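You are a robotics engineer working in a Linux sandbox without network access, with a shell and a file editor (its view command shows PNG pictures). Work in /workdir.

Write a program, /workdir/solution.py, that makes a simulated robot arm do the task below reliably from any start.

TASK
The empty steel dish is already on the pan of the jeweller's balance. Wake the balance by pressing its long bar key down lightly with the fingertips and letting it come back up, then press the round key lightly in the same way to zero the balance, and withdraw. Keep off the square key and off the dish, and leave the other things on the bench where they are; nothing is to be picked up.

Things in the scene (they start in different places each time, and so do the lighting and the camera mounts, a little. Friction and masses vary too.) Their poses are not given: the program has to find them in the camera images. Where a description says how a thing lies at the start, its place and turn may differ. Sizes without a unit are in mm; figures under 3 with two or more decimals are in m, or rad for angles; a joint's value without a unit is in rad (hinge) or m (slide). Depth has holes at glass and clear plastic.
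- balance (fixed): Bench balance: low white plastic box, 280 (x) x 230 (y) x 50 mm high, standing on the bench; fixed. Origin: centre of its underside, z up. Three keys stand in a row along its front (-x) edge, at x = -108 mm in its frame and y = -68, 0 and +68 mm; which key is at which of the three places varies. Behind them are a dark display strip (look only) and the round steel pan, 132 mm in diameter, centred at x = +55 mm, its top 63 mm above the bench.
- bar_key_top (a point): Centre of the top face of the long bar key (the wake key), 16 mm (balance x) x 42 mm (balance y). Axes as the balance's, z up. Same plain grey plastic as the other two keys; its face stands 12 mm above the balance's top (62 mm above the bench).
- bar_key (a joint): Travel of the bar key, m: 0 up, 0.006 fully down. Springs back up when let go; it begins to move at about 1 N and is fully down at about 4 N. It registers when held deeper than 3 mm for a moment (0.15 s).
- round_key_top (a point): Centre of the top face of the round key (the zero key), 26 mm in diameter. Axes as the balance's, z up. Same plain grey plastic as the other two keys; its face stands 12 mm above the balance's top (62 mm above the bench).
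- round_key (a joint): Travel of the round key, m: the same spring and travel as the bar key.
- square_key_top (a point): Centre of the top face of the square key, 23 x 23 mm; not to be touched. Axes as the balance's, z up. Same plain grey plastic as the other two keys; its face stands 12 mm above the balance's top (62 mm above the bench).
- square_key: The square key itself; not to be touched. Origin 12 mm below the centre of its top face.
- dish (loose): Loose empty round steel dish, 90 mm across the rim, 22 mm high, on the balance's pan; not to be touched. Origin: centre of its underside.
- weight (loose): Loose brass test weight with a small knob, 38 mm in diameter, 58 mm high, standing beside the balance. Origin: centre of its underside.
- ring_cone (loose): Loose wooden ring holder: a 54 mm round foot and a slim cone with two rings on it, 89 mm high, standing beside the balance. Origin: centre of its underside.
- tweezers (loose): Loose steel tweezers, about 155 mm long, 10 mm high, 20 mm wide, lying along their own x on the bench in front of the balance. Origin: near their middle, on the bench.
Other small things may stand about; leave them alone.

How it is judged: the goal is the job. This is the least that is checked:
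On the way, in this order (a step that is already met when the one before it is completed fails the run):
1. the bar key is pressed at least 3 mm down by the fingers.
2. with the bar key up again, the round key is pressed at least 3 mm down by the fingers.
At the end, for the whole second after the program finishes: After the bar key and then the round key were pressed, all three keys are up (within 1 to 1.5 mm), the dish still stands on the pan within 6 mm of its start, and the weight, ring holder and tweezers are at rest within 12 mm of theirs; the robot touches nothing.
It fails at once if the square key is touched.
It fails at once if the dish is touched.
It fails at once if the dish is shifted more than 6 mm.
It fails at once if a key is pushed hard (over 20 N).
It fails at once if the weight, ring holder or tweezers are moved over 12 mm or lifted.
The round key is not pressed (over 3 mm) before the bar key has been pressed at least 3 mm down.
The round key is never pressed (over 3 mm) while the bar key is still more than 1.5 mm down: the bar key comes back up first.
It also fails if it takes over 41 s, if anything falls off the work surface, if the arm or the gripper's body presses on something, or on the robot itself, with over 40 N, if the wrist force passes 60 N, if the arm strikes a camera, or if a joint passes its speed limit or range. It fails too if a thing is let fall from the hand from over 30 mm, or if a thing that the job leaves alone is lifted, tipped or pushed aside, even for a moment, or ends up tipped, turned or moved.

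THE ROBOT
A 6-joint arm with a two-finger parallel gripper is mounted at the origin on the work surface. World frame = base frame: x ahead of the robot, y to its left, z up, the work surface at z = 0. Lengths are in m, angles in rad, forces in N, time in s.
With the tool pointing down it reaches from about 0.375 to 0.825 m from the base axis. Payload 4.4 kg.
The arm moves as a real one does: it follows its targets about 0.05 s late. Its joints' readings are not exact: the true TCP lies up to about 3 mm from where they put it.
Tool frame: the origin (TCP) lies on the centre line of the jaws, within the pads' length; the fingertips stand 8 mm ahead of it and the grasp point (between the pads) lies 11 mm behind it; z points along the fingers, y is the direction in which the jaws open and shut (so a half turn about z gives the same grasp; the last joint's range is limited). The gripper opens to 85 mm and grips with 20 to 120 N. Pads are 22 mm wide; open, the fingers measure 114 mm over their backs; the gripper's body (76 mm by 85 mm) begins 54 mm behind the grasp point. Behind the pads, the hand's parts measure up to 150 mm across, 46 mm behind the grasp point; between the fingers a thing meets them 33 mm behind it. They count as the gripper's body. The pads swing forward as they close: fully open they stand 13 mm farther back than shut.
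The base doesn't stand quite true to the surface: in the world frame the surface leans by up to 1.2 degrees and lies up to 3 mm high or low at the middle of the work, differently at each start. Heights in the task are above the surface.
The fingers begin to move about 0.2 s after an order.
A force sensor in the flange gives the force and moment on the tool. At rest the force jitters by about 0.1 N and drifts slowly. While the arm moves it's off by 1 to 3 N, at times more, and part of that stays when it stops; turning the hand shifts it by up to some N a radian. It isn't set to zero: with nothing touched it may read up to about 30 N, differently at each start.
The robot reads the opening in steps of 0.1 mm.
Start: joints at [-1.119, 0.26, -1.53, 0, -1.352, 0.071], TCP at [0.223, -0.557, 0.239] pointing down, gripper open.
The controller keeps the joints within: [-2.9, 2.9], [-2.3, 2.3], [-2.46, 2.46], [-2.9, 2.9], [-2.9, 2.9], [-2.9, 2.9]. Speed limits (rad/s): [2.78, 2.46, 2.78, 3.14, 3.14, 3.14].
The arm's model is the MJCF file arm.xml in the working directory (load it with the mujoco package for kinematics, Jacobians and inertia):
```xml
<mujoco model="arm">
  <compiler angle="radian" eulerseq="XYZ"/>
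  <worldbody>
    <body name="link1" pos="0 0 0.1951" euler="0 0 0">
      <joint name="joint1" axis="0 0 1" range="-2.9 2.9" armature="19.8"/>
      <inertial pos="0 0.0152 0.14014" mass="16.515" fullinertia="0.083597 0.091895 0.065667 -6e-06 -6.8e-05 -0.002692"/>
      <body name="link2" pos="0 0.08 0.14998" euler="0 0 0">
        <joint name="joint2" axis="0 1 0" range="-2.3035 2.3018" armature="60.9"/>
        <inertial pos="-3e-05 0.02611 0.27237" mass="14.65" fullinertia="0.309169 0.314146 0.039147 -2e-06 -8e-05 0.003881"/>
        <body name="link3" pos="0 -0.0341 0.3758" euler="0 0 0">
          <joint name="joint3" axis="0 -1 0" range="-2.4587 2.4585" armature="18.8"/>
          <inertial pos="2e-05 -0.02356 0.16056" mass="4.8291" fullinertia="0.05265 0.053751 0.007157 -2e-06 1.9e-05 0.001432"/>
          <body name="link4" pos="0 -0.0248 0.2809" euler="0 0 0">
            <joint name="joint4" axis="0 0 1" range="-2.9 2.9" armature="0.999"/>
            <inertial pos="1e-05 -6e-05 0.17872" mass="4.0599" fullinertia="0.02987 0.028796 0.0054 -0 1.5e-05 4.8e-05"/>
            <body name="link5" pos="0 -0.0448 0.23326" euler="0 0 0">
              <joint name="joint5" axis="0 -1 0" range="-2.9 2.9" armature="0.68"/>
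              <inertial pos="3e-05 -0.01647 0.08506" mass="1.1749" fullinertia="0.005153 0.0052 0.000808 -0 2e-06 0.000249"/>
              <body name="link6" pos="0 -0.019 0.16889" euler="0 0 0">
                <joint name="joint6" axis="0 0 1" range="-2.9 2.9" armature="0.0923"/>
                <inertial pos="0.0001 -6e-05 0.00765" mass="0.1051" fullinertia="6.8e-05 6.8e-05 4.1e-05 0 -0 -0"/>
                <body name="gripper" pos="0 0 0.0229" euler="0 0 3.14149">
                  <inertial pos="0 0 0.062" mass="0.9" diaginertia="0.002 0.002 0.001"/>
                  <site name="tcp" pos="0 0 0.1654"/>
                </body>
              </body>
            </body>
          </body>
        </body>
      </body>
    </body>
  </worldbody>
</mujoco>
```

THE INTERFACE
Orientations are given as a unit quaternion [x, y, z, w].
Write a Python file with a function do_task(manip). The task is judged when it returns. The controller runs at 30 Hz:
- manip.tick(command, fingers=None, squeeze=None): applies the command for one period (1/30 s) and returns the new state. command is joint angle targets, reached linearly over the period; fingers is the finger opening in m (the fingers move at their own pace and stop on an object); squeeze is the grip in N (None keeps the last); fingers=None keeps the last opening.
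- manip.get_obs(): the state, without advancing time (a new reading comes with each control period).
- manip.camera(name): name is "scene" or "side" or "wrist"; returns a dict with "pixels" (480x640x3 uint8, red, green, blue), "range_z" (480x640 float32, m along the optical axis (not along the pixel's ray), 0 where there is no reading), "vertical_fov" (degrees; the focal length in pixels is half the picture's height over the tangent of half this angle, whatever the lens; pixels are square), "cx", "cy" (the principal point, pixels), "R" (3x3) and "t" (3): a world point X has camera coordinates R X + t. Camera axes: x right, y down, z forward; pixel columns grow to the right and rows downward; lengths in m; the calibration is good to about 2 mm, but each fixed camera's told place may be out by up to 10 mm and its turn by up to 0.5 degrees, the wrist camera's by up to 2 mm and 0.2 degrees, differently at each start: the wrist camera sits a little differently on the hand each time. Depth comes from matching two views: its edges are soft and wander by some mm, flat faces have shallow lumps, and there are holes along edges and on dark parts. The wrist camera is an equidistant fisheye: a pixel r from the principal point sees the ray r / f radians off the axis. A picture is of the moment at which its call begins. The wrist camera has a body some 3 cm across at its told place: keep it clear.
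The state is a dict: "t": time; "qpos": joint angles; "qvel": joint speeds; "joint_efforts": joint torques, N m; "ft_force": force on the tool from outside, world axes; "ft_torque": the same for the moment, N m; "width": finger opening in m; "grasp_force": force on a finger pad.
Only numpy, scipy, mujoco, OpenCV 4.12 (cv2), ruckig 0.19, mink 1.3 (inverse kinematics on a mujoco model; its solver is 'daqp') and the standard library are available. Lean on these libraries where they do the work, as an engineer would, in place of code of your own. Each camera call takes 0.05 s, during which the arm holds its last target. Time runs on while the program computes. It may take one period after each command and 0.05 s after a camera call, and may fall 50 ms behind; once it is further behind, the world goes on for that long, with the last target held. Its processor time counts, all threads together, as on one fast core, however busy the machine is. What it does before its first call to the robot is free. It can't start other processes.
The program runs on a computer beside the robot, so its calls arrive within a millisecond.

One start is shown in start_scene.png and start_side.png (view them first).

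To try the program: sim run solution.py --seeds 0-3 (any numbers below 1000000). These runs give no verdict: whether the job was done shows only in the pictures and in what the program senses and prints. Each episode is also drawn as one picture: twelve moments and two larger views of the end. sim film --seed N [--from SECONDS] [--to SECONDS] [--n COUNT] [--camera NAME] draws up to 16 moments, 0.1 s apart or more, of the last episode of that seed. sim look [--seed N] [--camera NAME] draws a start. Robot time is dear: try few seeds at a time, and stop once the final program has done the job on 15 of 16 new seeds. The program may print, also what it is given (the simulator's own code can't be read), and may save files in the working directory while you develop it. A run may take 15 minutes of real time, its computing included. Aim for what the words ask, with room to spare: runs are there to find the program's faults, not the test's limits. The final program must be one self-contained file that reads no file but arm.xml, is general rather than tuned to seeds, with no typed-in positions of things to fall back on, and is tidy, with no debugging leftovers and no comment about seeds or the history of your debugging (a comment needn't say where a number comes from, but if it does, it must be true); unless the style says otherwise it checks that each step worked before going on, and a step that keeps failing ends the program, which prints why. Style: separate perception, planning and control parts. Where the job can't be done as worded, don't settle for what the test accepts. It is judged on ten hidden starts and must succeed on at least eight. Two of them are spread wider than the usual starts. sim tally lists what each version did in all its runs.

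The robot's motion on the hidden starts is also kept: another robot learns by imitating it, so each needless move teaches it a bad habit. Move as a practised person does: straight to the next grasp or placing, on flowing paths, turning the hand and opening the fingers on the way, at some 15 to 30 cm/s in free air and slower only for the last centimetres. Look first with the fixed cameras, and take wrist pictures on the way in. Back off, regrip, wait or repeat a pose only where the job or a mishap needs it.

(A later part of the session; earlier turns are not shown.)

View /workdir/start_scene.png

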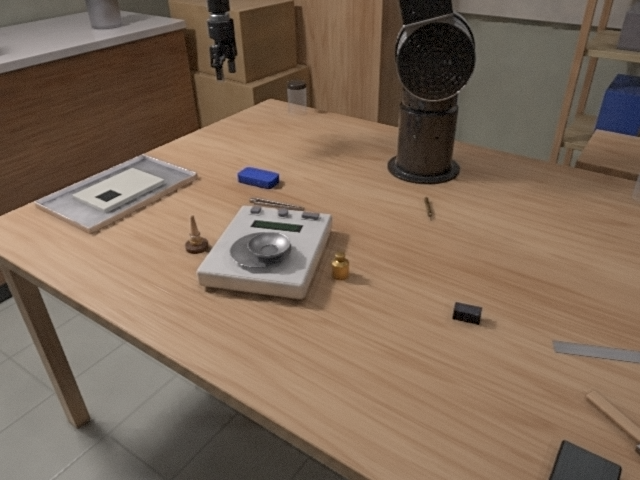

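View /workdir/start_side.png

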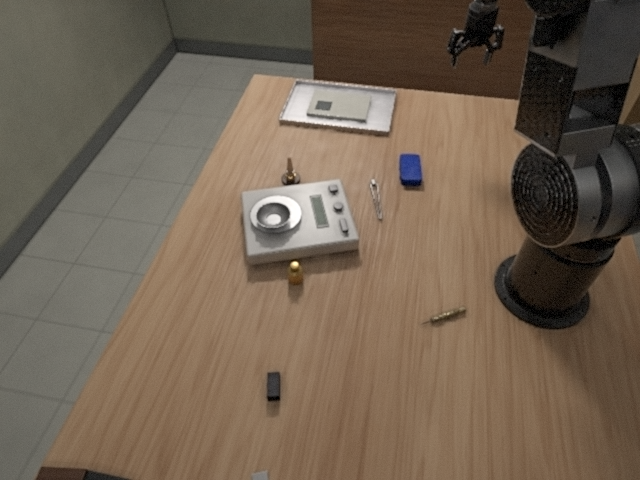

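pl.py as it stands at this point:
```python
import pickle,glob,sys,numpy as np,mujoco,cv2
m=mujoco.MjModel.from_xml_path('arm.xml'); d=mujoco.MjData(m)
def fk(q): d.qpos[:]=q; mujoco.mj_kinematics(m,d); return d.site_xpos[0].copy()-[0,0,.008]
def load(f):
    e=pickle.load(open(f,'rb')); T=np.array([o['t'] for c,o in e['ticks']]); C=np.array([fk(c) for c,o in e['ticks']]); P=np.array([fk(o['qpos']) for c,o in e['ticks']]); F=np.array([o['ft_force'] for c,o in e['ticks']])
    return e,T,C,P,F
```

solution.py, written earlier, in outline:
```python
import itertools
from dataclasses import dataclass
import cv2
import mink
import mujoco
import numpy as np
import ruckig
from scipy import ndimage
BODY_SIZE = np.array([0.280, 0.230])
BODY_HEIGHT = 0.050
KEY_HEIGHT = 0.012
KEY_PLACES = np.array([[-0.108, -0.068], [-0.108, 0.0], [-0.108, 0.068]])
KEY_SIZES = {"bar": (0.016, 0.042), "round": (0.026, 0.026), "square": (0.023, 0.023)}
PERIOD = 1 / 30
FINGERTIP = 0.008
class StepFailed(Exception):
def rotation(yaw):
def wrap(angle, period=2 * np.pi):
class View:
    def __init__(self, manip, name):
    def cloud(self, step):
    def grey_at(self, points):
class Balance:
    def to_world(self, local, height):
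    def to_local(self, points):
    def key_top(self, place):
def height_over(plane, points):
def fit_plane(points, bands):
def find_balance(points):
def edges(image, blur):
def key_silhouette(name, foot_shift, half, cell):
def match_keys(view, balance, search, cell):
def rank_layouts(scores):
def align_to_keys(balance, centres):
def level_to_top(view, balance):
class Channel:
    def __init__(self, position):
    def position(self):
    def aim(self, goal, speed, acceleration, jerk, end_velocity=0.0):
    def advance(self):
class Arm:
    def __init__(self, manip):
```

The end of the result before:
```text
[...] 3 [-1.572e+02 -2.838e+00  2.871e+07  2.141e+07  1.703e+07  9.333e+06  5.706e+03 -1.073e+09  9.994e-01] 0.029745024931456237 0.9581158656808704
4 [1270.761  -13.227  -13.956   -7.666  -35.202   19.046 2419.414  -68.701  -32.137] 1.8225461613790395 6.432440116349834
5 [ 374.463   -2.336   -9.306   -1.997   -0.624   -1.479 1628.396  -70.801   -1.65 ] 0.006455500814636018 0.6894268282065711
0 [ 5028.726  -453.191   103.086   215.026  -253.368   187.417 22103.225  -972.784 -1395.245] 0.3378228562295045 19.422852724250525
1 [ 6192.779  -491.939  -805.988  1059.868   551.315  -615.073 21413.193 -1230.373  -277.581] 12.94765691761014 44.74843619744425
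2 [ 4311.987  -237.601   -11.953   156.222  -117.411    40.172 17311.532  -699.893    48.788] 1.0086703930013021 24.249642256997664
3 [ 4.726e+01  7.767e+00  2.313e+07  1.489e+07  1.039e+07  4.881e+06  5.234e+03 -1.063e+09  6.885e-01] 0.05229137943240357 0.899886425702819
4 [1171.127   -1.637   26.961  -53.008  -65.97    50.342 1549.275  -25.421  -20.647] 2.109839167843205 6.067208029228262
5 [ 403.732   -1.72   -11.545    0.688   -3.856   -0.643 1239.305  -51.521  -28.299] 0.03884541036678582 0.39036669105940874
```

```bash
cd /workdir; cat > t5.py <<'E'
from pl import *
from scipy.optimize import least_squares
np.set_printoptions(linewidth=200,suppress=True,precision=3)
from scipy.interpolate import CubicHermiteSpline
for f in sorted(glob.glob('data/e*.pkl'))[-2:]:
    e,T,C,P,F=load(f)
    qc=np.array([c for c,o in e['ticks']]); q=np.array([o['qpos'] for c,o in e['ticks']]); v=np.array([o['qvel'] for c,o in e['ticks']]); tau=np.array([o['joint_efforts'] for c,o in e['ticks']])
    G=[];MA=[]
    acc=np.gradient(v,T,axis=0)
    for a,b,c in zip(q,v,acc):
        d.qpos[:]=a; d.qvel[:]=b; mujoco.mj_forward(m,d); G.append(d.qfrc_bias.copy()); r=np.zeros(6); mujoco.mj_mulM(m,d,r,c); MA.append(r)
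    G=np.array(G); u=tau-G; MA=np.array(MA)
    tk=np.r_[np.c_[T-1/30+1e-6,T].ravel()]; 
    for j in(0,1,2,4,5):
        qk=np.c_[np.r_[qc[0,j],qc[:-1,j]],qc[:,j]].ravel(); tt=np.arange(T[0],T[-1],.002); qq=CubicHermiteSpline(T,q[:,j],v[:,j])(tt); idx=np.minimum(np.searchsorted(tt,T),len(tt)-1)
        def res(p):
            kp,kd,ki,dl,ff,cl,u0=p
            qd=np.interp(tt-dl,tk,qk); E=qd-qq; I=np.zeros(len(tt)); s=u0
            for i in range(len(tt)):
                s=min(max(s+ki*E[i]*.002,-cl),cl); I[i]=s
            vd=(np.interp(T-dl+.016,tk,qk)-np.interp(T-dl-.016,tk,qk))/.032
            return kp*(np.interp(T-dl,tk,qk)-q[:,j])+kd*(ff*vd-v[:,j])+I[idx]-u[:,j]
        k0=[5000,6500,4300,0,1200,400][j]
        best=min((least_squares(res,[k0,k0*.08,k0*4,.03,0.3,cl*abs(u[:,j]).max(),0],x_scale=[k0,k0*.1,k0*4,.03,1,10,10],max_nfev=30) for cl in(.3,.7)),key=lambda r:r.cost)
        mv=abs(v[:,j])>.02; A=np.c_[np.sign(v[mv,j]),v[mv,j],np.ones(mv.sum()),MA[mv,j]]; c=np.linalg.lstsq(A,u[mv,j],rcond=None)[0]
        print(j,best.x,best.fun.std().round(2),'fric',c,np.std(A@c-u[mv,j]).round(2))
e,T,C,P,F=load(f)
for i in range(len(T)):
    k=min(e['marks'],key=lambda k:np.linalg.norm(k-P[i]))
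    if P[i,2]-k[2]<.002 and i%2: print(f"{T[i]:.2f} cmd {1e3*(C[i,2]-k[2]):6.2f} z {1e3*(P[i,2]-k[2]):6.2f} F",(F[i]-F[0]).round(2),(1e3*(P[i]-k))[:2])
E
python t5.py
```

```text
0 [ 4581.618   320.775 20642.639     0.028     0.772    18.621     4.225] 3.12 fric [20.623 15.562 -0.568  0.966] 3.1
1 [ 3119.547   261.922 44010.525    -0.049     0.039    30.767   -13.301] 18.08 fric [34.479 39.018  1.202  0.989] 3.89
2 [ 1068.578    98.524 25090.16     -0.043     0.329    25.336    -3.145] 5.95 fric [26.404 30.542  0.273  0.985] 1.6
4 [ 155.464   11.963 8097.563   -0.045   -0.068    6.492    0.815] 0.34 fric [ 6.592  1.648 -0.009  1.157] 0.24
5 [   3.614    0.911 2183.445   -0.053    0.815    0.714    0.074] 0.07 fric [ 0.714  0.116 -0.002  1.186] 0.02
0 [ 4567.362   330.644 28095.402     0.027     0.769    19.818     1.301] 3.35 fric [20.031 16.67  -0.877  0.95 ] 3.24
1 [ 3120.445   258.995 42658.747    -0.046     0.114    30.636   -13.489] 18.37 fric [34.167 40.383  0.188  0.987] 3.51
2 [ 1316.817   116.381 23049.568    -0.04      0.262    25.518     8.447] 5.88 fric [26.471 29.902 -0.079  0.981] 1.34
4 [ 183.116   11.837 8173.424   -0.038   -0.142    6.336    0.874] 0.4 fric [ 6.572  1.906 -0.126  1.236] 0.27
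5 [ 240.889    8.727 1344.612   -0.012   -0.677    0.685    0.025] 0.07 fric [ 0.723  0.104 -0.006  1.152] 0.02
6.45 cmd   0.53 z   1.70 F [0.22 1.4  0.63] [0.33  0.053]
6.52 cmd  -0.00 z   0.25 F [-0.34  0.98  0.01] [-0.343 -0.078]
6.58 cmd  -0.54 z  -0.72 F [ 0.14  1.14 -0.17] [-0.567 -0.121]
6.65 cmd  -1.07 z  -1.28 F [-1.09  1.39  0.94] [-0.528 -0.117]
6.72 cmd  -1.60 z  -1.60 F [-0.84  1.43  1.05] [-0.389 -0.085]
6.78 cmd  -2.14 z  -1.83 F [-1.01  0.95  1.35] [-0.111 -0.03 ]
6.85 cmd  -2.67 z  -2.07 F [-1.    0.98  1.98] [0.148 0.016]
6.92 cmd  -3.20 z  -2.41 F [-1.27  1.18  2.24] [0.34  0.055]
6.98 cmd  -3.74 z  -2.84 F [-1.5   1.12  2.34] [0.493 0.085]
7.05 cmd  -4.27 z  -3.46 F [-0.43  1.36  2.59] [0.487 0.085]
7.12 cmd  -4.80 z  -4.29 F [2.59 1.76 3.  ] [0.401 0.061]
7.18 cmd  -5.34 z  -4.99 F [2.42 2.1  3.55] [0.255 0.037]
7.25 cmd  -5.87 z  -5.52 F [2.1  2.19 3.51] [0.204 0.029]
7.32 cmd  -6.40 z  -5.98 F [1.37 2.22 3.73] [0.224 0.031]
7.38 cmd  -6.94 z  -6.47 F [1.99 2.72 3.99] [0.228 0.03 ]
7.45 cmd  -7.47 z  -6.96 F [1.7  3.17 8.69] [0.243 0.036]
7.52 cmd  -7.47 z  -7.25 F [ 0.91  3.92 19.73] [0.244 0.027]
7.58 cmd  -7.47 z  -7.29 F [ 0.66  4.03 21.29] [0.245 0.03 ]
7.65 cmd  -7.47 z  -7.29 F [ 0.36  3.74 21.24] [0.24  0.031]
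7.72 cmd  -7.47 z  -7.29 F [ 0.62  4.   21.16] [0.242 0.025]
7.78 cmd  -7.47 z  -7.28 F [ 0.35  3.76 21.35] [0.249 0.033]
7.85 cmd  -7.47 z  -7.28 F [ 0.49  3.98 21.25] [0.245 0.034]
7.92 cmd  -7.27 z  -7.29 F [ 0.29  3.82 21.4 ] [0.237 0.029]
7.98 cmd  -6.02 z  -7.28 F [ 0.59  3.91 21.16] [0.248 0.034]
8.05 cmd  -4.07 z  -7.29 F [ 0.48  3.8  21.3 ] [0.249 0.027]
8.12 cmd  -2.07 z  -7.27 F [ 0.3   4.04 20.59] [0.252 0.031]
8.18 cmd  -0.07 z  -6.85 F [4.54 2.45 5.5 ] [-0.013 -0.021]
8.25 cmd   1.93 z  -5.89 F [2.77 2.4  3.24] [-1.123 -0.233]
8.32 cmd   3.93 z  -4.35 F [2.66 2.12 2.28] [-2.324 -0.473]
8.38 cmd   5.93 z  -2.10 F [1.57 1.64 1.52] [-3.477 -0.695]
8.45 cmd   7.93 z   0.71 F [ 1.11  0.73 -0.47] [-4.106 -0.818]
11.38 cmd  -1.13 z   0.34 F [-0.06  0.67  0.04] [0.284 0.047]
11.45 cmd  -2.20 z  -1.27 F [1.17 1.52 1.76] [0.149 0.038]
11.52 cmd  -3.26 z  -2.65 F [1.86 1.88 1.9 ] [0.152 0.037]
11.58 cmd  -4.33 z  -3.80 F [1.82 2.32 2.09] [0.169 0.047]
11.65 cmd  -5.40 z  -4.80 F [1.25 2.59 3.26] [0.17  0.045]
11.72 cmd  -6.46 z  -5.73 F [1.51 3.19 4.02] [0.174 0.051]
11.78 cmd  -6.46 z  -6.52 F [3.07 3.96 9.57] [0.145 0.045]
11.85 cmd  -6.46 z  -6.68 F [ 3.07  4.61 16.42] [0.14  0.047]
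11.92 cmd  -6.46 z  -6.68 F [ 2.72  4.76 16.42] [0.141 0.049]
11.98 cmd  -6.46 z  -6.68 F [ 3.    4.56 16.21] [0.145 0.05 ]
12.05 cmd  -6.46 z  -6.68 F [ 3.06  4.5  16.31] [0.142 0.048]
12.12 cmd  -6.46 z  -6.68 F [ 3.06  4.68 16.26] [0.146 0.049]
12.18 cmd  -6.27 z  -6.68 F [ 2.97  4.65 16.25] [0.142 0.051]
12.25 cmd  -4.89 z  -6.68 F [ 3.07  4.66 16.32] [0.147 0.047]
12.32 cmd  -1.41 z  -6.68 F [ 2.74  4.54 15.93] [0.134 0.047]
12.38 cmd   4.08 z  -5.92 F [3.98 1.8  3.6 ] [-0.689 -0.032]
12.45 cmd  10.62 z  -3.14 F [2.8  1.53 1.87] [-3.871 -0.271]
```

```bash
cd /workdir; which gcc cc; cat > t6.py <<'E'
from pl import *
from scipy.optimize import least_squares
from scipy.signal import lfilter
np.set_printoptions(linewidth=200,suppress=True,precision=3)
from scipy.interpolate import CubicHermiteSpline
for f in sorted(glob.glob('data/e*.pkl'))[-1:]:
    e,T,C,P,F=load(f)
    qc=np.array([c for c,o in e['ticks']]); q=np.array([o['qpos'] for c,o in e['ticks']]); v=np.array([o['qvel'] for c,o in e['ticks']]); tau=np.array([o['joint_efforts'] for c,o in e['ticks']])
    G=[]
    for a,b in zip(q,v):
        d.qpos[:]=a; d.qvel[:]=b; mujoco.mj_forward(m,d); G.append(d.qfrc_bias.copy())
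    u=tau-np.array(G); tk=np.r_[np.c_[T-1/30+1e-6,T].ravel()]; h=.004
    for j in(0,1,2,4):
        qk=np.c_[np.r_[qc[0,j],qc[:-1,j]],qc[:,j]].ravel(); tt=np.arange(T[0],T[-1],h); qq=CubicHermiteSpline(T,q[:,j],v[:,j])(tt)
        def res(p):
            kp,kd,ki,dl,ff,cl,u0,lp,fc=p
            qd=np.interp(tt-dl,tk,qk); a=h/(h+abs(lp)); qd=lfilter([a],[1,a-1],qd-qd[0])+qd[0]
            E=qd-qq; I=[]; s=u0
            for x in (ki*E*h).tolist():
                s=min(max(s+x,-cl),cl); I.append(s)
            vd=np.interp(T,tt,np.gradient(qd,h))
            return kp*np.interp(T,tt,E)+kd*(ff*vd-v[:,j])+np.interp(T,tt,I)+fc*np.tanh(vd/.01)-u[:,j]
        k0=[5000,8000,4300,0,1200,400][j]; fr=[20,34,26,0,6.6][j]
        best=min((least_squares(res,[k0,k0*.1,k0*4,dl,ff,cl*fr,0,.045-dl,0],x_scale=[k0,k0*.1,k0*4,.03,1,10,10,.03,10],max_nfev=40) for cl in(1,1.5,3) for ff in(0,1) for dl in(.01,.04)),key=lambda r:r.cost)
        print(j,best.x,best.fun.std().round(2))
E
python t6.py
```

```text
0 [ 3804.449   429.429 18199.465     0.023     1.007    21.331     1.72      0.024     8.724] 3.09
1 [ 3386.634    37.405 18602.059    -0.263   -11.043    36.164    39.164     0.182    -6.265] 16.32
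2 [ 1362.497    60.913 22532.191    -0.145    -0.371    28.304    18.659     0.111    -3.808] 5.17
4 [ 183.804   11.918 8135.393   -0.038   -0.143    6.333    0.858   -0.       0.007] 0.4
which: no gcc in (/usr/local/sbin:/usr/local/bin:/usr/sbin:/usr/bin:/sbin:/bin)
which: no cc in (/usr/local/sbin:/usr/local/bin:/usr/sbin:/usr/bin:/sbin:/bin)
```

```bash
cd /workdir; cat > t7.py <<'E'
from pl import *
from scipy.optimize import least_squares
from scipy.signal import lfilter
np.set_printoptions(linewidth=200,suppress=True,precision=3)
from scipy.interpolate import CubicHermiteSpline
for f in sorted(glob.glob('data/e*.pkl'))[-2:]:
    e,T,C,P,F=load(f)
    qc=np.array([c for c,o in e['ticks']]); q=np.array([o['qpos'] for c,o in e['ticks']]); v=np.array([o['qvel'] for c,o in e['ticks']]); tau=np.array([o['joint_efforts'] for c,o in e['ticks']])
    G=[]
    for a,b in zip(q,v):
        d.qpos[:]=a; d.qvel[:]=b; mujoco.mj_forward(m,d); G.append(d.qfrc_bias.copy())
    u=tau-np.array(G); tk=np.r_[np.c_[T-1/30+1e-6,T].ravel()]; h=.002
    for j in(0,1,2,4):
        qk=np.c_[np.r_[qc[0,j],qc[:-1,j]],qc[:,j]].ravel(); tt=np.arange(T[0],T[-1],h); qq=CubicHermiteSpline(T,q[:,j],v[:,j])(tt)
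        def parts(p):
            kp,kd,ki,dl,ff,lp=p
            qd=np.interp(tt-dl,tk,qk); a=h/(h+abs(lp)); qd=lfilter([a],[1,a-1],qd-qd[0])+qd[0]
            E=qd-qq; vd=np.interp(T,tt,np.gradient(qd,h))
            return kp*np.interp(T,tt,E)+kd*(ff*vd-v[:,j]),np.interp(T,tt,np.cumsum(ki*E*h))
        def res(p): a,b=parts(p); return np.diff(a+b-u[:,j])
        k0=[5000,8000,4300,0,1200,400][j]
        best=min((least_squares(res,[k0,k0*.1,k0*4,dl,ff,.045-dl],x_scale=[k0,k0*.1,k0*4,.03,1,.03],loss='cauchy',f_scale=k0*3e-5) for ff in(0,1) for dl in(.01,.04)),key=lambda r:r.cost)
        a,b=parts(best.x); I=u[:,j]-a
        print(j,best.x,np.median(abs(best.fun)).round(2),I.min(),I.max())
        if j==1: print(np.c_[T,I,b,v[:,j]][120::6].T.round(2))
E
python t7.py
```

```text
0 [ 5193.248   159.462 16006.46      0.004     0.756     0.044] 0.11 -43.172925358693135 76.08477251835409
1 [ 7986.993   595.02  30049.607     0.02      0.949     0.021] 0.4 -67.16370814943603 73.1522007531309
[[  4.28   4.48   4.68   4.88   5.08   5.28   5.48   5.68   5.88   6.08   6.28   6.48   6.68   6.88   7.08   7.28   7.48   7.68   7.88   8.08   8.28   8.48   8.68   8.88   9.08   9.28   9.48   9.68
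    9.88  10.08  10.28  10.48  10.68  10.88  11.08  11.28  11.48  11.68  11.88  12.08  12.28  12.48  12.68  12.88  13.08  13.28  13.48  13.68]
 [-19.27 -31.57  -3.28  63.65  63.7   14.82 -21.57 -31.33 -23.4   -0.15  28.71  36.66  34.45  35.57  37.22  37.97  38.22  38.31  38.03  37.96  38.68   0.92 -31.36 -32.26 -32.58 -35.8  -29.4  -13.83
   22.61  46.83  29.67   7.16  30.73  42.12  23.2   28.06  39.12  37.73  37.19  33.25  28.66  11.49 -47.65 -43.9   10.02   6.44 -58.22 -37.78]
 [648.5  636.76 664.04 730.76 729.63 683.33 650.21 641.55 649.71 672.02 699.99 706.78 704.06 706.03 707.77 708.1  708.83 709.49 709.84 709.4  680.7  623.67 592.44 592.8  592.17 588.21 594.28 608.91
  644.36 667.33 649.7  629.41 652.68 664.68 645.46 650.97 662.27 660.82 660.06 656.85 652.32 637.   577.2  582.34 633.12 629.65 564.14 584.99]
 [ -0.04  -0.01   0.06   0.26   0.2   -0.    -0.01   0.    -0.     0.     0.03   0.02   0.01   0.01   0.01   0.01   0.01   0.     0.    -0.    -0.02  -0.07  -0.07  -0.04  -0.04  -0.04   0.     0.
    0.07   0.09   0.     0.     0.1    0.05   0.     0.02   0.04   0.02   0.02   0.     0.    -0.03  -0.21  -0.07   0.02  -0.06  -0.25  -0.05]]
2 [ 4901.558   248.023 18632.736     0.02      0.96      0.023] 0.2 -37.93112757946858 34.74814409176587
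4 [1396.299   28.826 5548.604    0.013    0.894    0.03 ] 0.03 -7.409762881114318 7.020670193675908
0 [ 5399.286   264.847 22733.696     0.047     0.912     0.001] 0.14 -41.504830258408525 95.26672302820594
1 [ 7869.94    598.943 30261.819     0.023     0.974     0.019] 0.39 -69.58665218242284 67.15534982004476
[[  4.28   4.48   4.68   4.88   5.08   5.28   5.48   5.68   5.88   6.08   6.28   6.48   6.68   6.88   7.08   7.28   7.48   7.68   7.88   8.08   8.28   8.48   8.68   8.88   9.08   9.28   9.48   9.68
    9.88  10.08  10.28  10.48  10.68  10.88  11.08  11.28  11.48  11.68  11.88  12.08  12.28  12.48  12.68  12.88  13.08  13.28  13.48]
 [-60.36   9.47  51.59  66.75  49.95  12.61 -18.93 -32.43 -31.81 -15.33  15.18  34.54  33.74  34.08  35.99  36.38  36.13  36.53  36.35  35.83  26.7  -24.22 -34.57 -32.34 -35.93 -35.88 -26.32 -49.14
  -58.55 -25.65   6.77  43.3   50.82  16.1    7.85  27.2   38.07  35.84  34.47  34.26  34.39   5.79 -47.33  -7.83  16.91 -45.23 -54.9 ]
 [580.21 649.9  690.23 705.28 688.98 651.4  623.84 610.6  611.71 627.23 656.07 675.31 674.09 673.79 676.48 677.29 678.   678.39 678.71 669.93 620.71 571.53 561.82 564.36 560.76 560.93 569.76 547.21
  536.63 569.67 599.63 635.52 642.7  608.57 601.   619.54 630.55 627.88 625.97 622.62 616.88 558.05 504.23 544.28 568.3  506.53 496.14]
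 [ -0.15   0.06   0.16   0.22   0.16   0.    -0.     0.    -0.    -0.     0.02   0.03   0.01   0.01   0.01   0.01   0.01  -0.    -0.    -0.    -0.04  -0.09  -0.05  -0.04  -0.04  -0.02  -0.    -0.14
   -0.15   0.     0.     0.12   0.08  -0.    -0.     0.04   0.04   0.02  -0.    -0.     0.    -0.15  -0.18   0.01  -0.01  -0.24  -0.15]]
2 [ 4878.501   252.617 18864.24      0.017     0.963     0.027] 0.2 -34.1828204924495 35.046031879983325
4 [1392.438   27.875 5583.756    0.014    0.912    0.03 ] 0.03 -7.309479131097935 7.07580372632556
```

```bash
cd /workdir; cat > t8.py <<'E'
from solution import *
import pickle,glob
class M:
    def __init__(s,c): s.c=c
    def camera(s,n): return s.c
rows=[]
for f in sorted(glob.glob('data/e*.pkl'))[-2:]:
    e=pickle.load(open(f,'rb')); vs=[View(M(c),n) for n,t,c in e['cams']]
    b=find_balance(vs[0].cloud(2)); 
    for v in vs[2:5]:
        b2=level_to_top(v,b); sc,ce=match_keys(v,b2,.025,.001); L=rank_layouts(sc)
        b2,mis=align_to_keys(b2,np.array([ce[i][n] for i,n in enumerate(L[0][1])])); b2=level_to_top(v,b2); print(b2.key_top(1).round(4),round(b2.yaw,3),L[:2])
        X,Y=np.meshgrid(np.arange(-.138,-.078,.0002),np.arange(-.105,.105,.0002),indexing='ij')
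        g=v.grey_at(b2.to_world(np.dstack([X,Y]),.012)); im=cv2.cvtColor(np.clip(g*1.3,0,255).astype('u1'),8)
        P=v.cloud(1); l=b2.to_local(P); h=height_over(b2.top,P); D=np.zeros((150,525),'u1'); i=((l[:,0]+.138)/.0004).astype(int); j=((l[:,1]+.105)/.0004).astype(int); k=(i>=0)&(i<150)&(j>=0)&(j<525); D[i[k],j[k]]=np.clip((h[k]+.004)/.02*255,1,255)
        D=cv2.dilate(D,np.ones((2,2),'u1')); print([np.median(h[np.linalg.norm(l-p,axis=1)<.004]).round(4) for p in KEY_PLACES])
        rows.append(np.hstack([im,cv2.resize(cv2.applyColorMap(D,cv2.COLORMAP_TURBO),im.shape[1::-1])]))
cv2.imwrite('pics/a.png',np.vstack(rows))
E
python t8.py
```

View /workdir/pics/a.png

```text
[0.5417 0.0892 0.0627] 0.367 [(np.float64(0.6845940152804056), ('round', 'square', 'bar')), (np.float64(0.6436158021291097), ('square', 'round', 'bar'))]
[np.float64(0.0116), np.float64(0.0118), np.float64(0.0121)]
[0.542  0.0886 0.0625] 0.352 [(np.float64(0.63238525390625), ('round', 'square', 'bar')), (np.float64(0.6259117921193441), ('square', 'round', 'bar'))]
[np.float64(0.0117), np.float64(0.0118), np.float64(0.0121)]
[0.5423 0.0887 0.0625] 0.36 [(np.float64(0.657923956712087), ('round', 'square', 'bar')), (np.float64(0.656610111395518), ('square', 'round', 'bar'))]
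[np.float64(0.0115), np.float64(0.0117), np.float64(0.1347)]
[0.5297 0.0607 0.0634] -0.321 [(np.float64(0.6396449406941732), ('round', 'bar', 'square')), (np.float64(0.5991712411244711), ('square', 'bar', 'round'))]
[np.float64(0.2024), np.float64(0.0118), np.float64(0.0114)]
[0.5299 0.0602 0.0632] -0.329 [(np.float64(0.6778090993563334), ('round', 'bar', 'square')), (np.float64(0.636187732219696), ('square', 'bar', 'round'))]
[np.float64(0.0125), np.float64(0.012), np.float64(0.0113)]
[0.53   0.0606 0.063 ] -0.329 [(np.float64(0.6383155981699625), ('round', 'bar', 'square')), (np.float64(0.574012557665507), ('square', 'bar', 'round'))]
[np.float64(0.0126), np.float64(0.012), np.float64(0.0117)]
```

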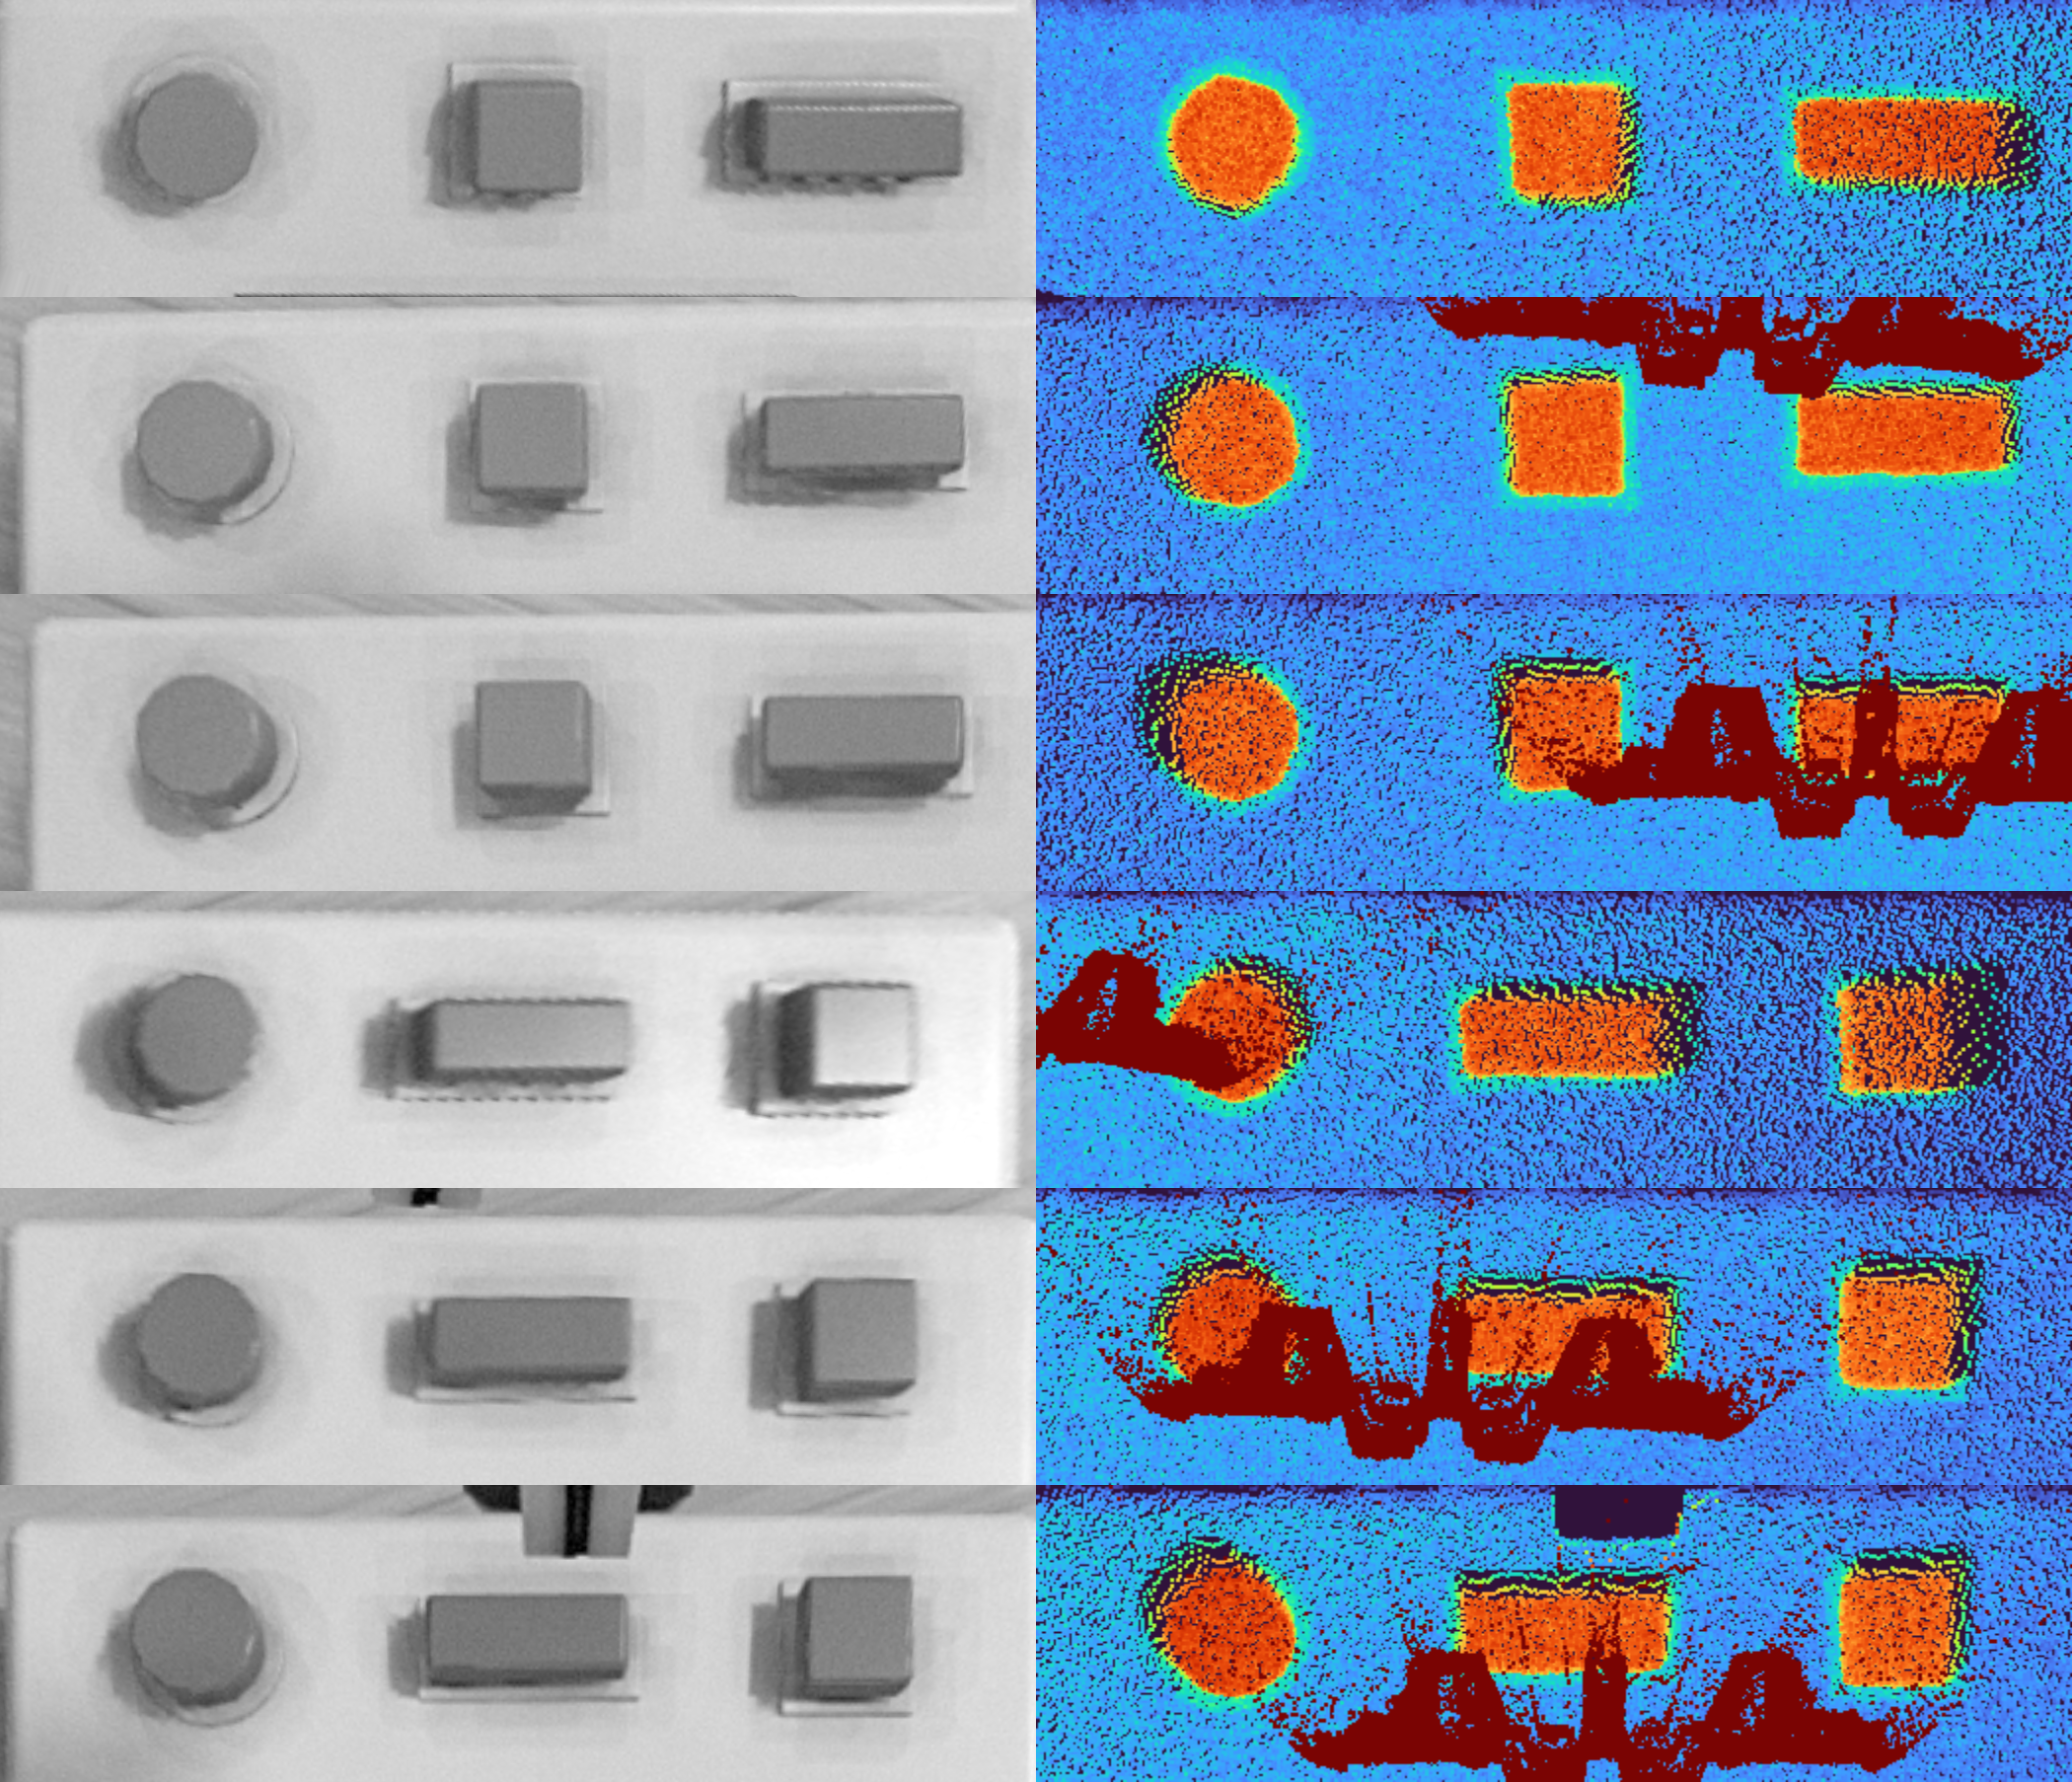

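```bash
cd /workdir; cat > t9.py <<'E'
from solution import *
import pickle,glob
np.set_printoptions(linewidth=200,suppress=True,precision=2)
class M:
    def __init__(s,c): s.c=c
    def camera(s,n): return s.c
def feats(v,b,step,lo):
    P=v.cloud(step); l=b.to_local(P); h=height_over(b.top,P); k=(h>lo)&(h<.018); l=l[k]; out=[]
    for p in KEY_PLACES:
        c=p
        for w in((.034,.034),(.022,.030)):
            q=l[(abs(l-c)<w).all(1)]; c=q.mean(0)
        z=(q-c)@[1,1j]
        X,Y=np.meshgrid(np.arange(-.02,.02,.0005),np.arange(-.02,.02,.0005)); g=edges(v.grey_at(b.to_world(c+np.dstack([X,Y]),.012)),1.5); g=g[...,0]+1j*g[...,1]
        out.append([-(z**2).real.sum()/(abs(z)**2).sum(),-(z**4).real.sum()/(abs(z)**4).sum(),(abs(g)**2*np.cos(4*np.angle(g))).sum()/(abs(g)**2).sum()])
    return np.array(out).T
for f in sorted(glob.glob('data/e*.pkl'))[-2:]:
    e=pickle.load(open(f,'rb')); vs=[View(M(c),n) for n,t,c in e['cams']]
    b=find_balance(vs[0].cloud(2)); 
    for v in vs[2:]: print('wrist',*feats(v,level_to_top(v,b),2,.009))
for f in sorted(glob.glob('data/s*.pkl')):
    d=pickle.load(open(f,'rb'))
    for n in('scene','side'):
        v=View(M(d[n]),n); b=level_to_top(v,find_balance(v.cloud(2))) or find_balance(v.cloud(2)); print(n,*feats(v,b,1,.004))
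E
python t9.py
cat > rig.py <<'E'
"""Offline stand-in for the arm: identified PID + friction, spring keys, noisy force."""
import numpy as np, mujoco, collections
KP=np.array([5300,8000,4900,1400,1400,400.]); KD=np.array([330,600,250,28,28,8.]); FC=np.array([20,34.5,26.4,6.6,6.6,.72]); FV=np.array([16,39,30,1.7,1.7,.1])
Q0=np.array([-1.1188,.2605,-1.53044,0,-1.3517,.0713])
class Rig:
    def __init__(s,keys,seed=0,fs=1.,noise=1.,q0=Q0):
        s.m=m=mujoco.MjModel.from_xml_path('arm.xml'); m.opt.timestep=s.h=1/600; m.opt.gravity[:]=0
        m.dof_frictionloss[:]=FC*fs; m.dof_damping[:]=FV; m.dof_solimp[:,:2]=.9999; m.dof_solref[:,0]=.004
        s.d=mujoco.MjData(m); s.d.qpos[:]=q0; mujoco.mj_forward(m,s.d); s.cmd=q0.copy(); s.buf=collections.deque([q0.copy()]*12); s.f=q0.copy()
        s.r=np.random.default_rng(seed); s.I=FC*s.r.uniform(-.5,.5,6); s.keys=np.array(keys); s.F=0; s.off=0; s.log=[]; s.noise=noise; s.J=np.zeros((3,6)); s.depth=np.zeros(len(keys)); s.v=np.zeros(3); s.vz=0
    def run(s,c,n):
        d=s.d; c0=s.cmd
        for i in range(n):
            s.buf.append(c0+(c-c0)*(i+1)/n); x=s.buf.popleft(); vd=(x-s.f)/.022; s.f=s.f+vd*s.h
            E=s.f-d.qpos; s.I+=3.85*KP*E*s.h
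            p=d.site_xpos[0]-[0,0,.008]; mujoco.mj_jacSite(s.m,d,s.J,None,0); s.v=s.J@d.qvel
            s.depth=np.where(np.linalg.norm(s.keys[:,:2]-p[:2],axis=1)<.02,np.maximum(s.keys[:,2]-p[2],0),0); e=s.depth.max()*1e3
            s.F=min(e*5,1)+.5*e+max(e-6,0)*45
            d.qfrc_applied[:]=KP*E+KD*(.96*vd-d.qvel)+s.I+s.J[2]*s.F; mujoco.mj_step(s.m,d)
        s.cmd=c.copy(); s.log.append((d.time,*p,*s.v,s.F,*s.depth))
    def get_obs(s):
        return dict(t=s.d.time,qpos=s.d.qpos.copy(),qvel=s.d.qvel.copy(),width=0. if s.d.time>1 else .08,ft_force=np.array([0,0,-7+s.F+s.off+.2*s.noise*s.r.normal()]))
    def tick(s,c,**k):
        s.run(np.array(c),20); s.off=.9*s.off+.436*s.r.normal()*s.noise*(.2+min(np.linalg.norm(s.v)*5,.8)); return s.get_obs()
    def hold(s): s.run(s.cmd,30)
E
cat > t10.py <<'E'
from pl import *; from rig import *
f=sorted(glob.glob('data/e*.pkl'))[-2]; e,T,C,P,F=load(f); r=Rig(np.array(e['marks'])-[0,0,.0013]); Z=[]
for i,(c,o) in enumerate(e['ticks']):
    if i and T[i]-T[i-1]>.05: r.run(r.cmd,round((T[i]-T[i-1]-1/30)*600))
    r.tick(c); Z.append(r.log[-1][1:4])
Z=np.array(Z); print('rms',(Z-P).std(0)*1e3,'vs cmd',(C-P).std(0)*1e3)
s=np.searchsorted(T,5); print(np.c_[T,(P[:,2]-.062)*1e3,(Z[:,2]-.062)*1e3][s:s+75:4].T.round(1))
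E
python t10.py
```

```text
wrist [-0.02 -0.    0.75] [-0.03  0.35 -0.49] [-0.02  0.47  0.75]
wrist [ 0.01 -0.03  0.75] [ 0.01  0.4  -0.47] [-0.05  0.45  0.77]
wrist [ 0.04 -0.04  0.74] [-0.    0.36 -0.47] [-0.12  0.48  0.74]
wrist [ 0.02 -0.05  0.74] [ 0.01  0.41 -0.49] [-0.13  0.51  0.75]
wrist [-0.02  0.75  0.06] [-0.05 -0.48  0.45] [0.06 0.79 0.65]
wrist [0.01 0.76 0.03] [-0.05 -0.46  0.41] [-0.02  0.86  0.48]
wrist [-0.02  0.73  0.  ] [-0.04 -0.36  0.42] [-0.03  0.8   0.48]
wrist [-0.07  0.77  0.02] [-0.05 -0.49  0.44] [0.02 0.83 0.5 ]
scene [0.59 0.24 0.09] [-0.1   0.13  0.31] [ 0.35 -0.    0.33]
side [0.61 0.24 0.14] [-0.07  0.13 -0.07] [ 0.8  -0.06  0.44]
scene [0.2  0.68 0.09] [ 0.05 -0.4  -0.14] [ 0.25  0.4  -0.22]
side [0.17 0.47 0.06] [ 0.07  0.03 -0.04] [ 0.46  0.78 -0.08]
scene [-0.03  0.05  0.68] [ 0.05  0.31 -0.28] [0.59 0.58 0.63]
side [0.   0.11 0.76] [ 0.06  0.29 -0.61] [-0.01  0.22  0.79]
scene [0.28 0.58 0.04] [-0.03 -0.29  0.5 ] [-0.22  0.4   0.21]
side [0.27 0.65 0.06] [ 0.33 -0.38  0.55] [-0.03  0.83  0.39]
rms [1.40404097 0.94479981 1.01577664] vs cmd [3.48902954 5.01714888 4.30835052]
[[ 5.   5.2  5.3  5.4  5.6  5.7  5.8  6.   6.1  6.2  6.4  6.5  6.6  6.8
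   6.9  7.   7.2  7.3  7.4]
 [30.5 12.4  7.6  7.7  8.5  8.7  7.9  7.6  7.5  6.5  3.8  1.2  0.2 -0.3
  -1.  -2.2 -3.7 -4.7 -5.7]
 [30.2 12.   6.9  7.5  8.6  8.7  8.3  7.9  7.6  5.8  3.2  1.4  0.6 -0.2
  -1.3 -2.5 -3.6 -4.7 -5.7]]
```

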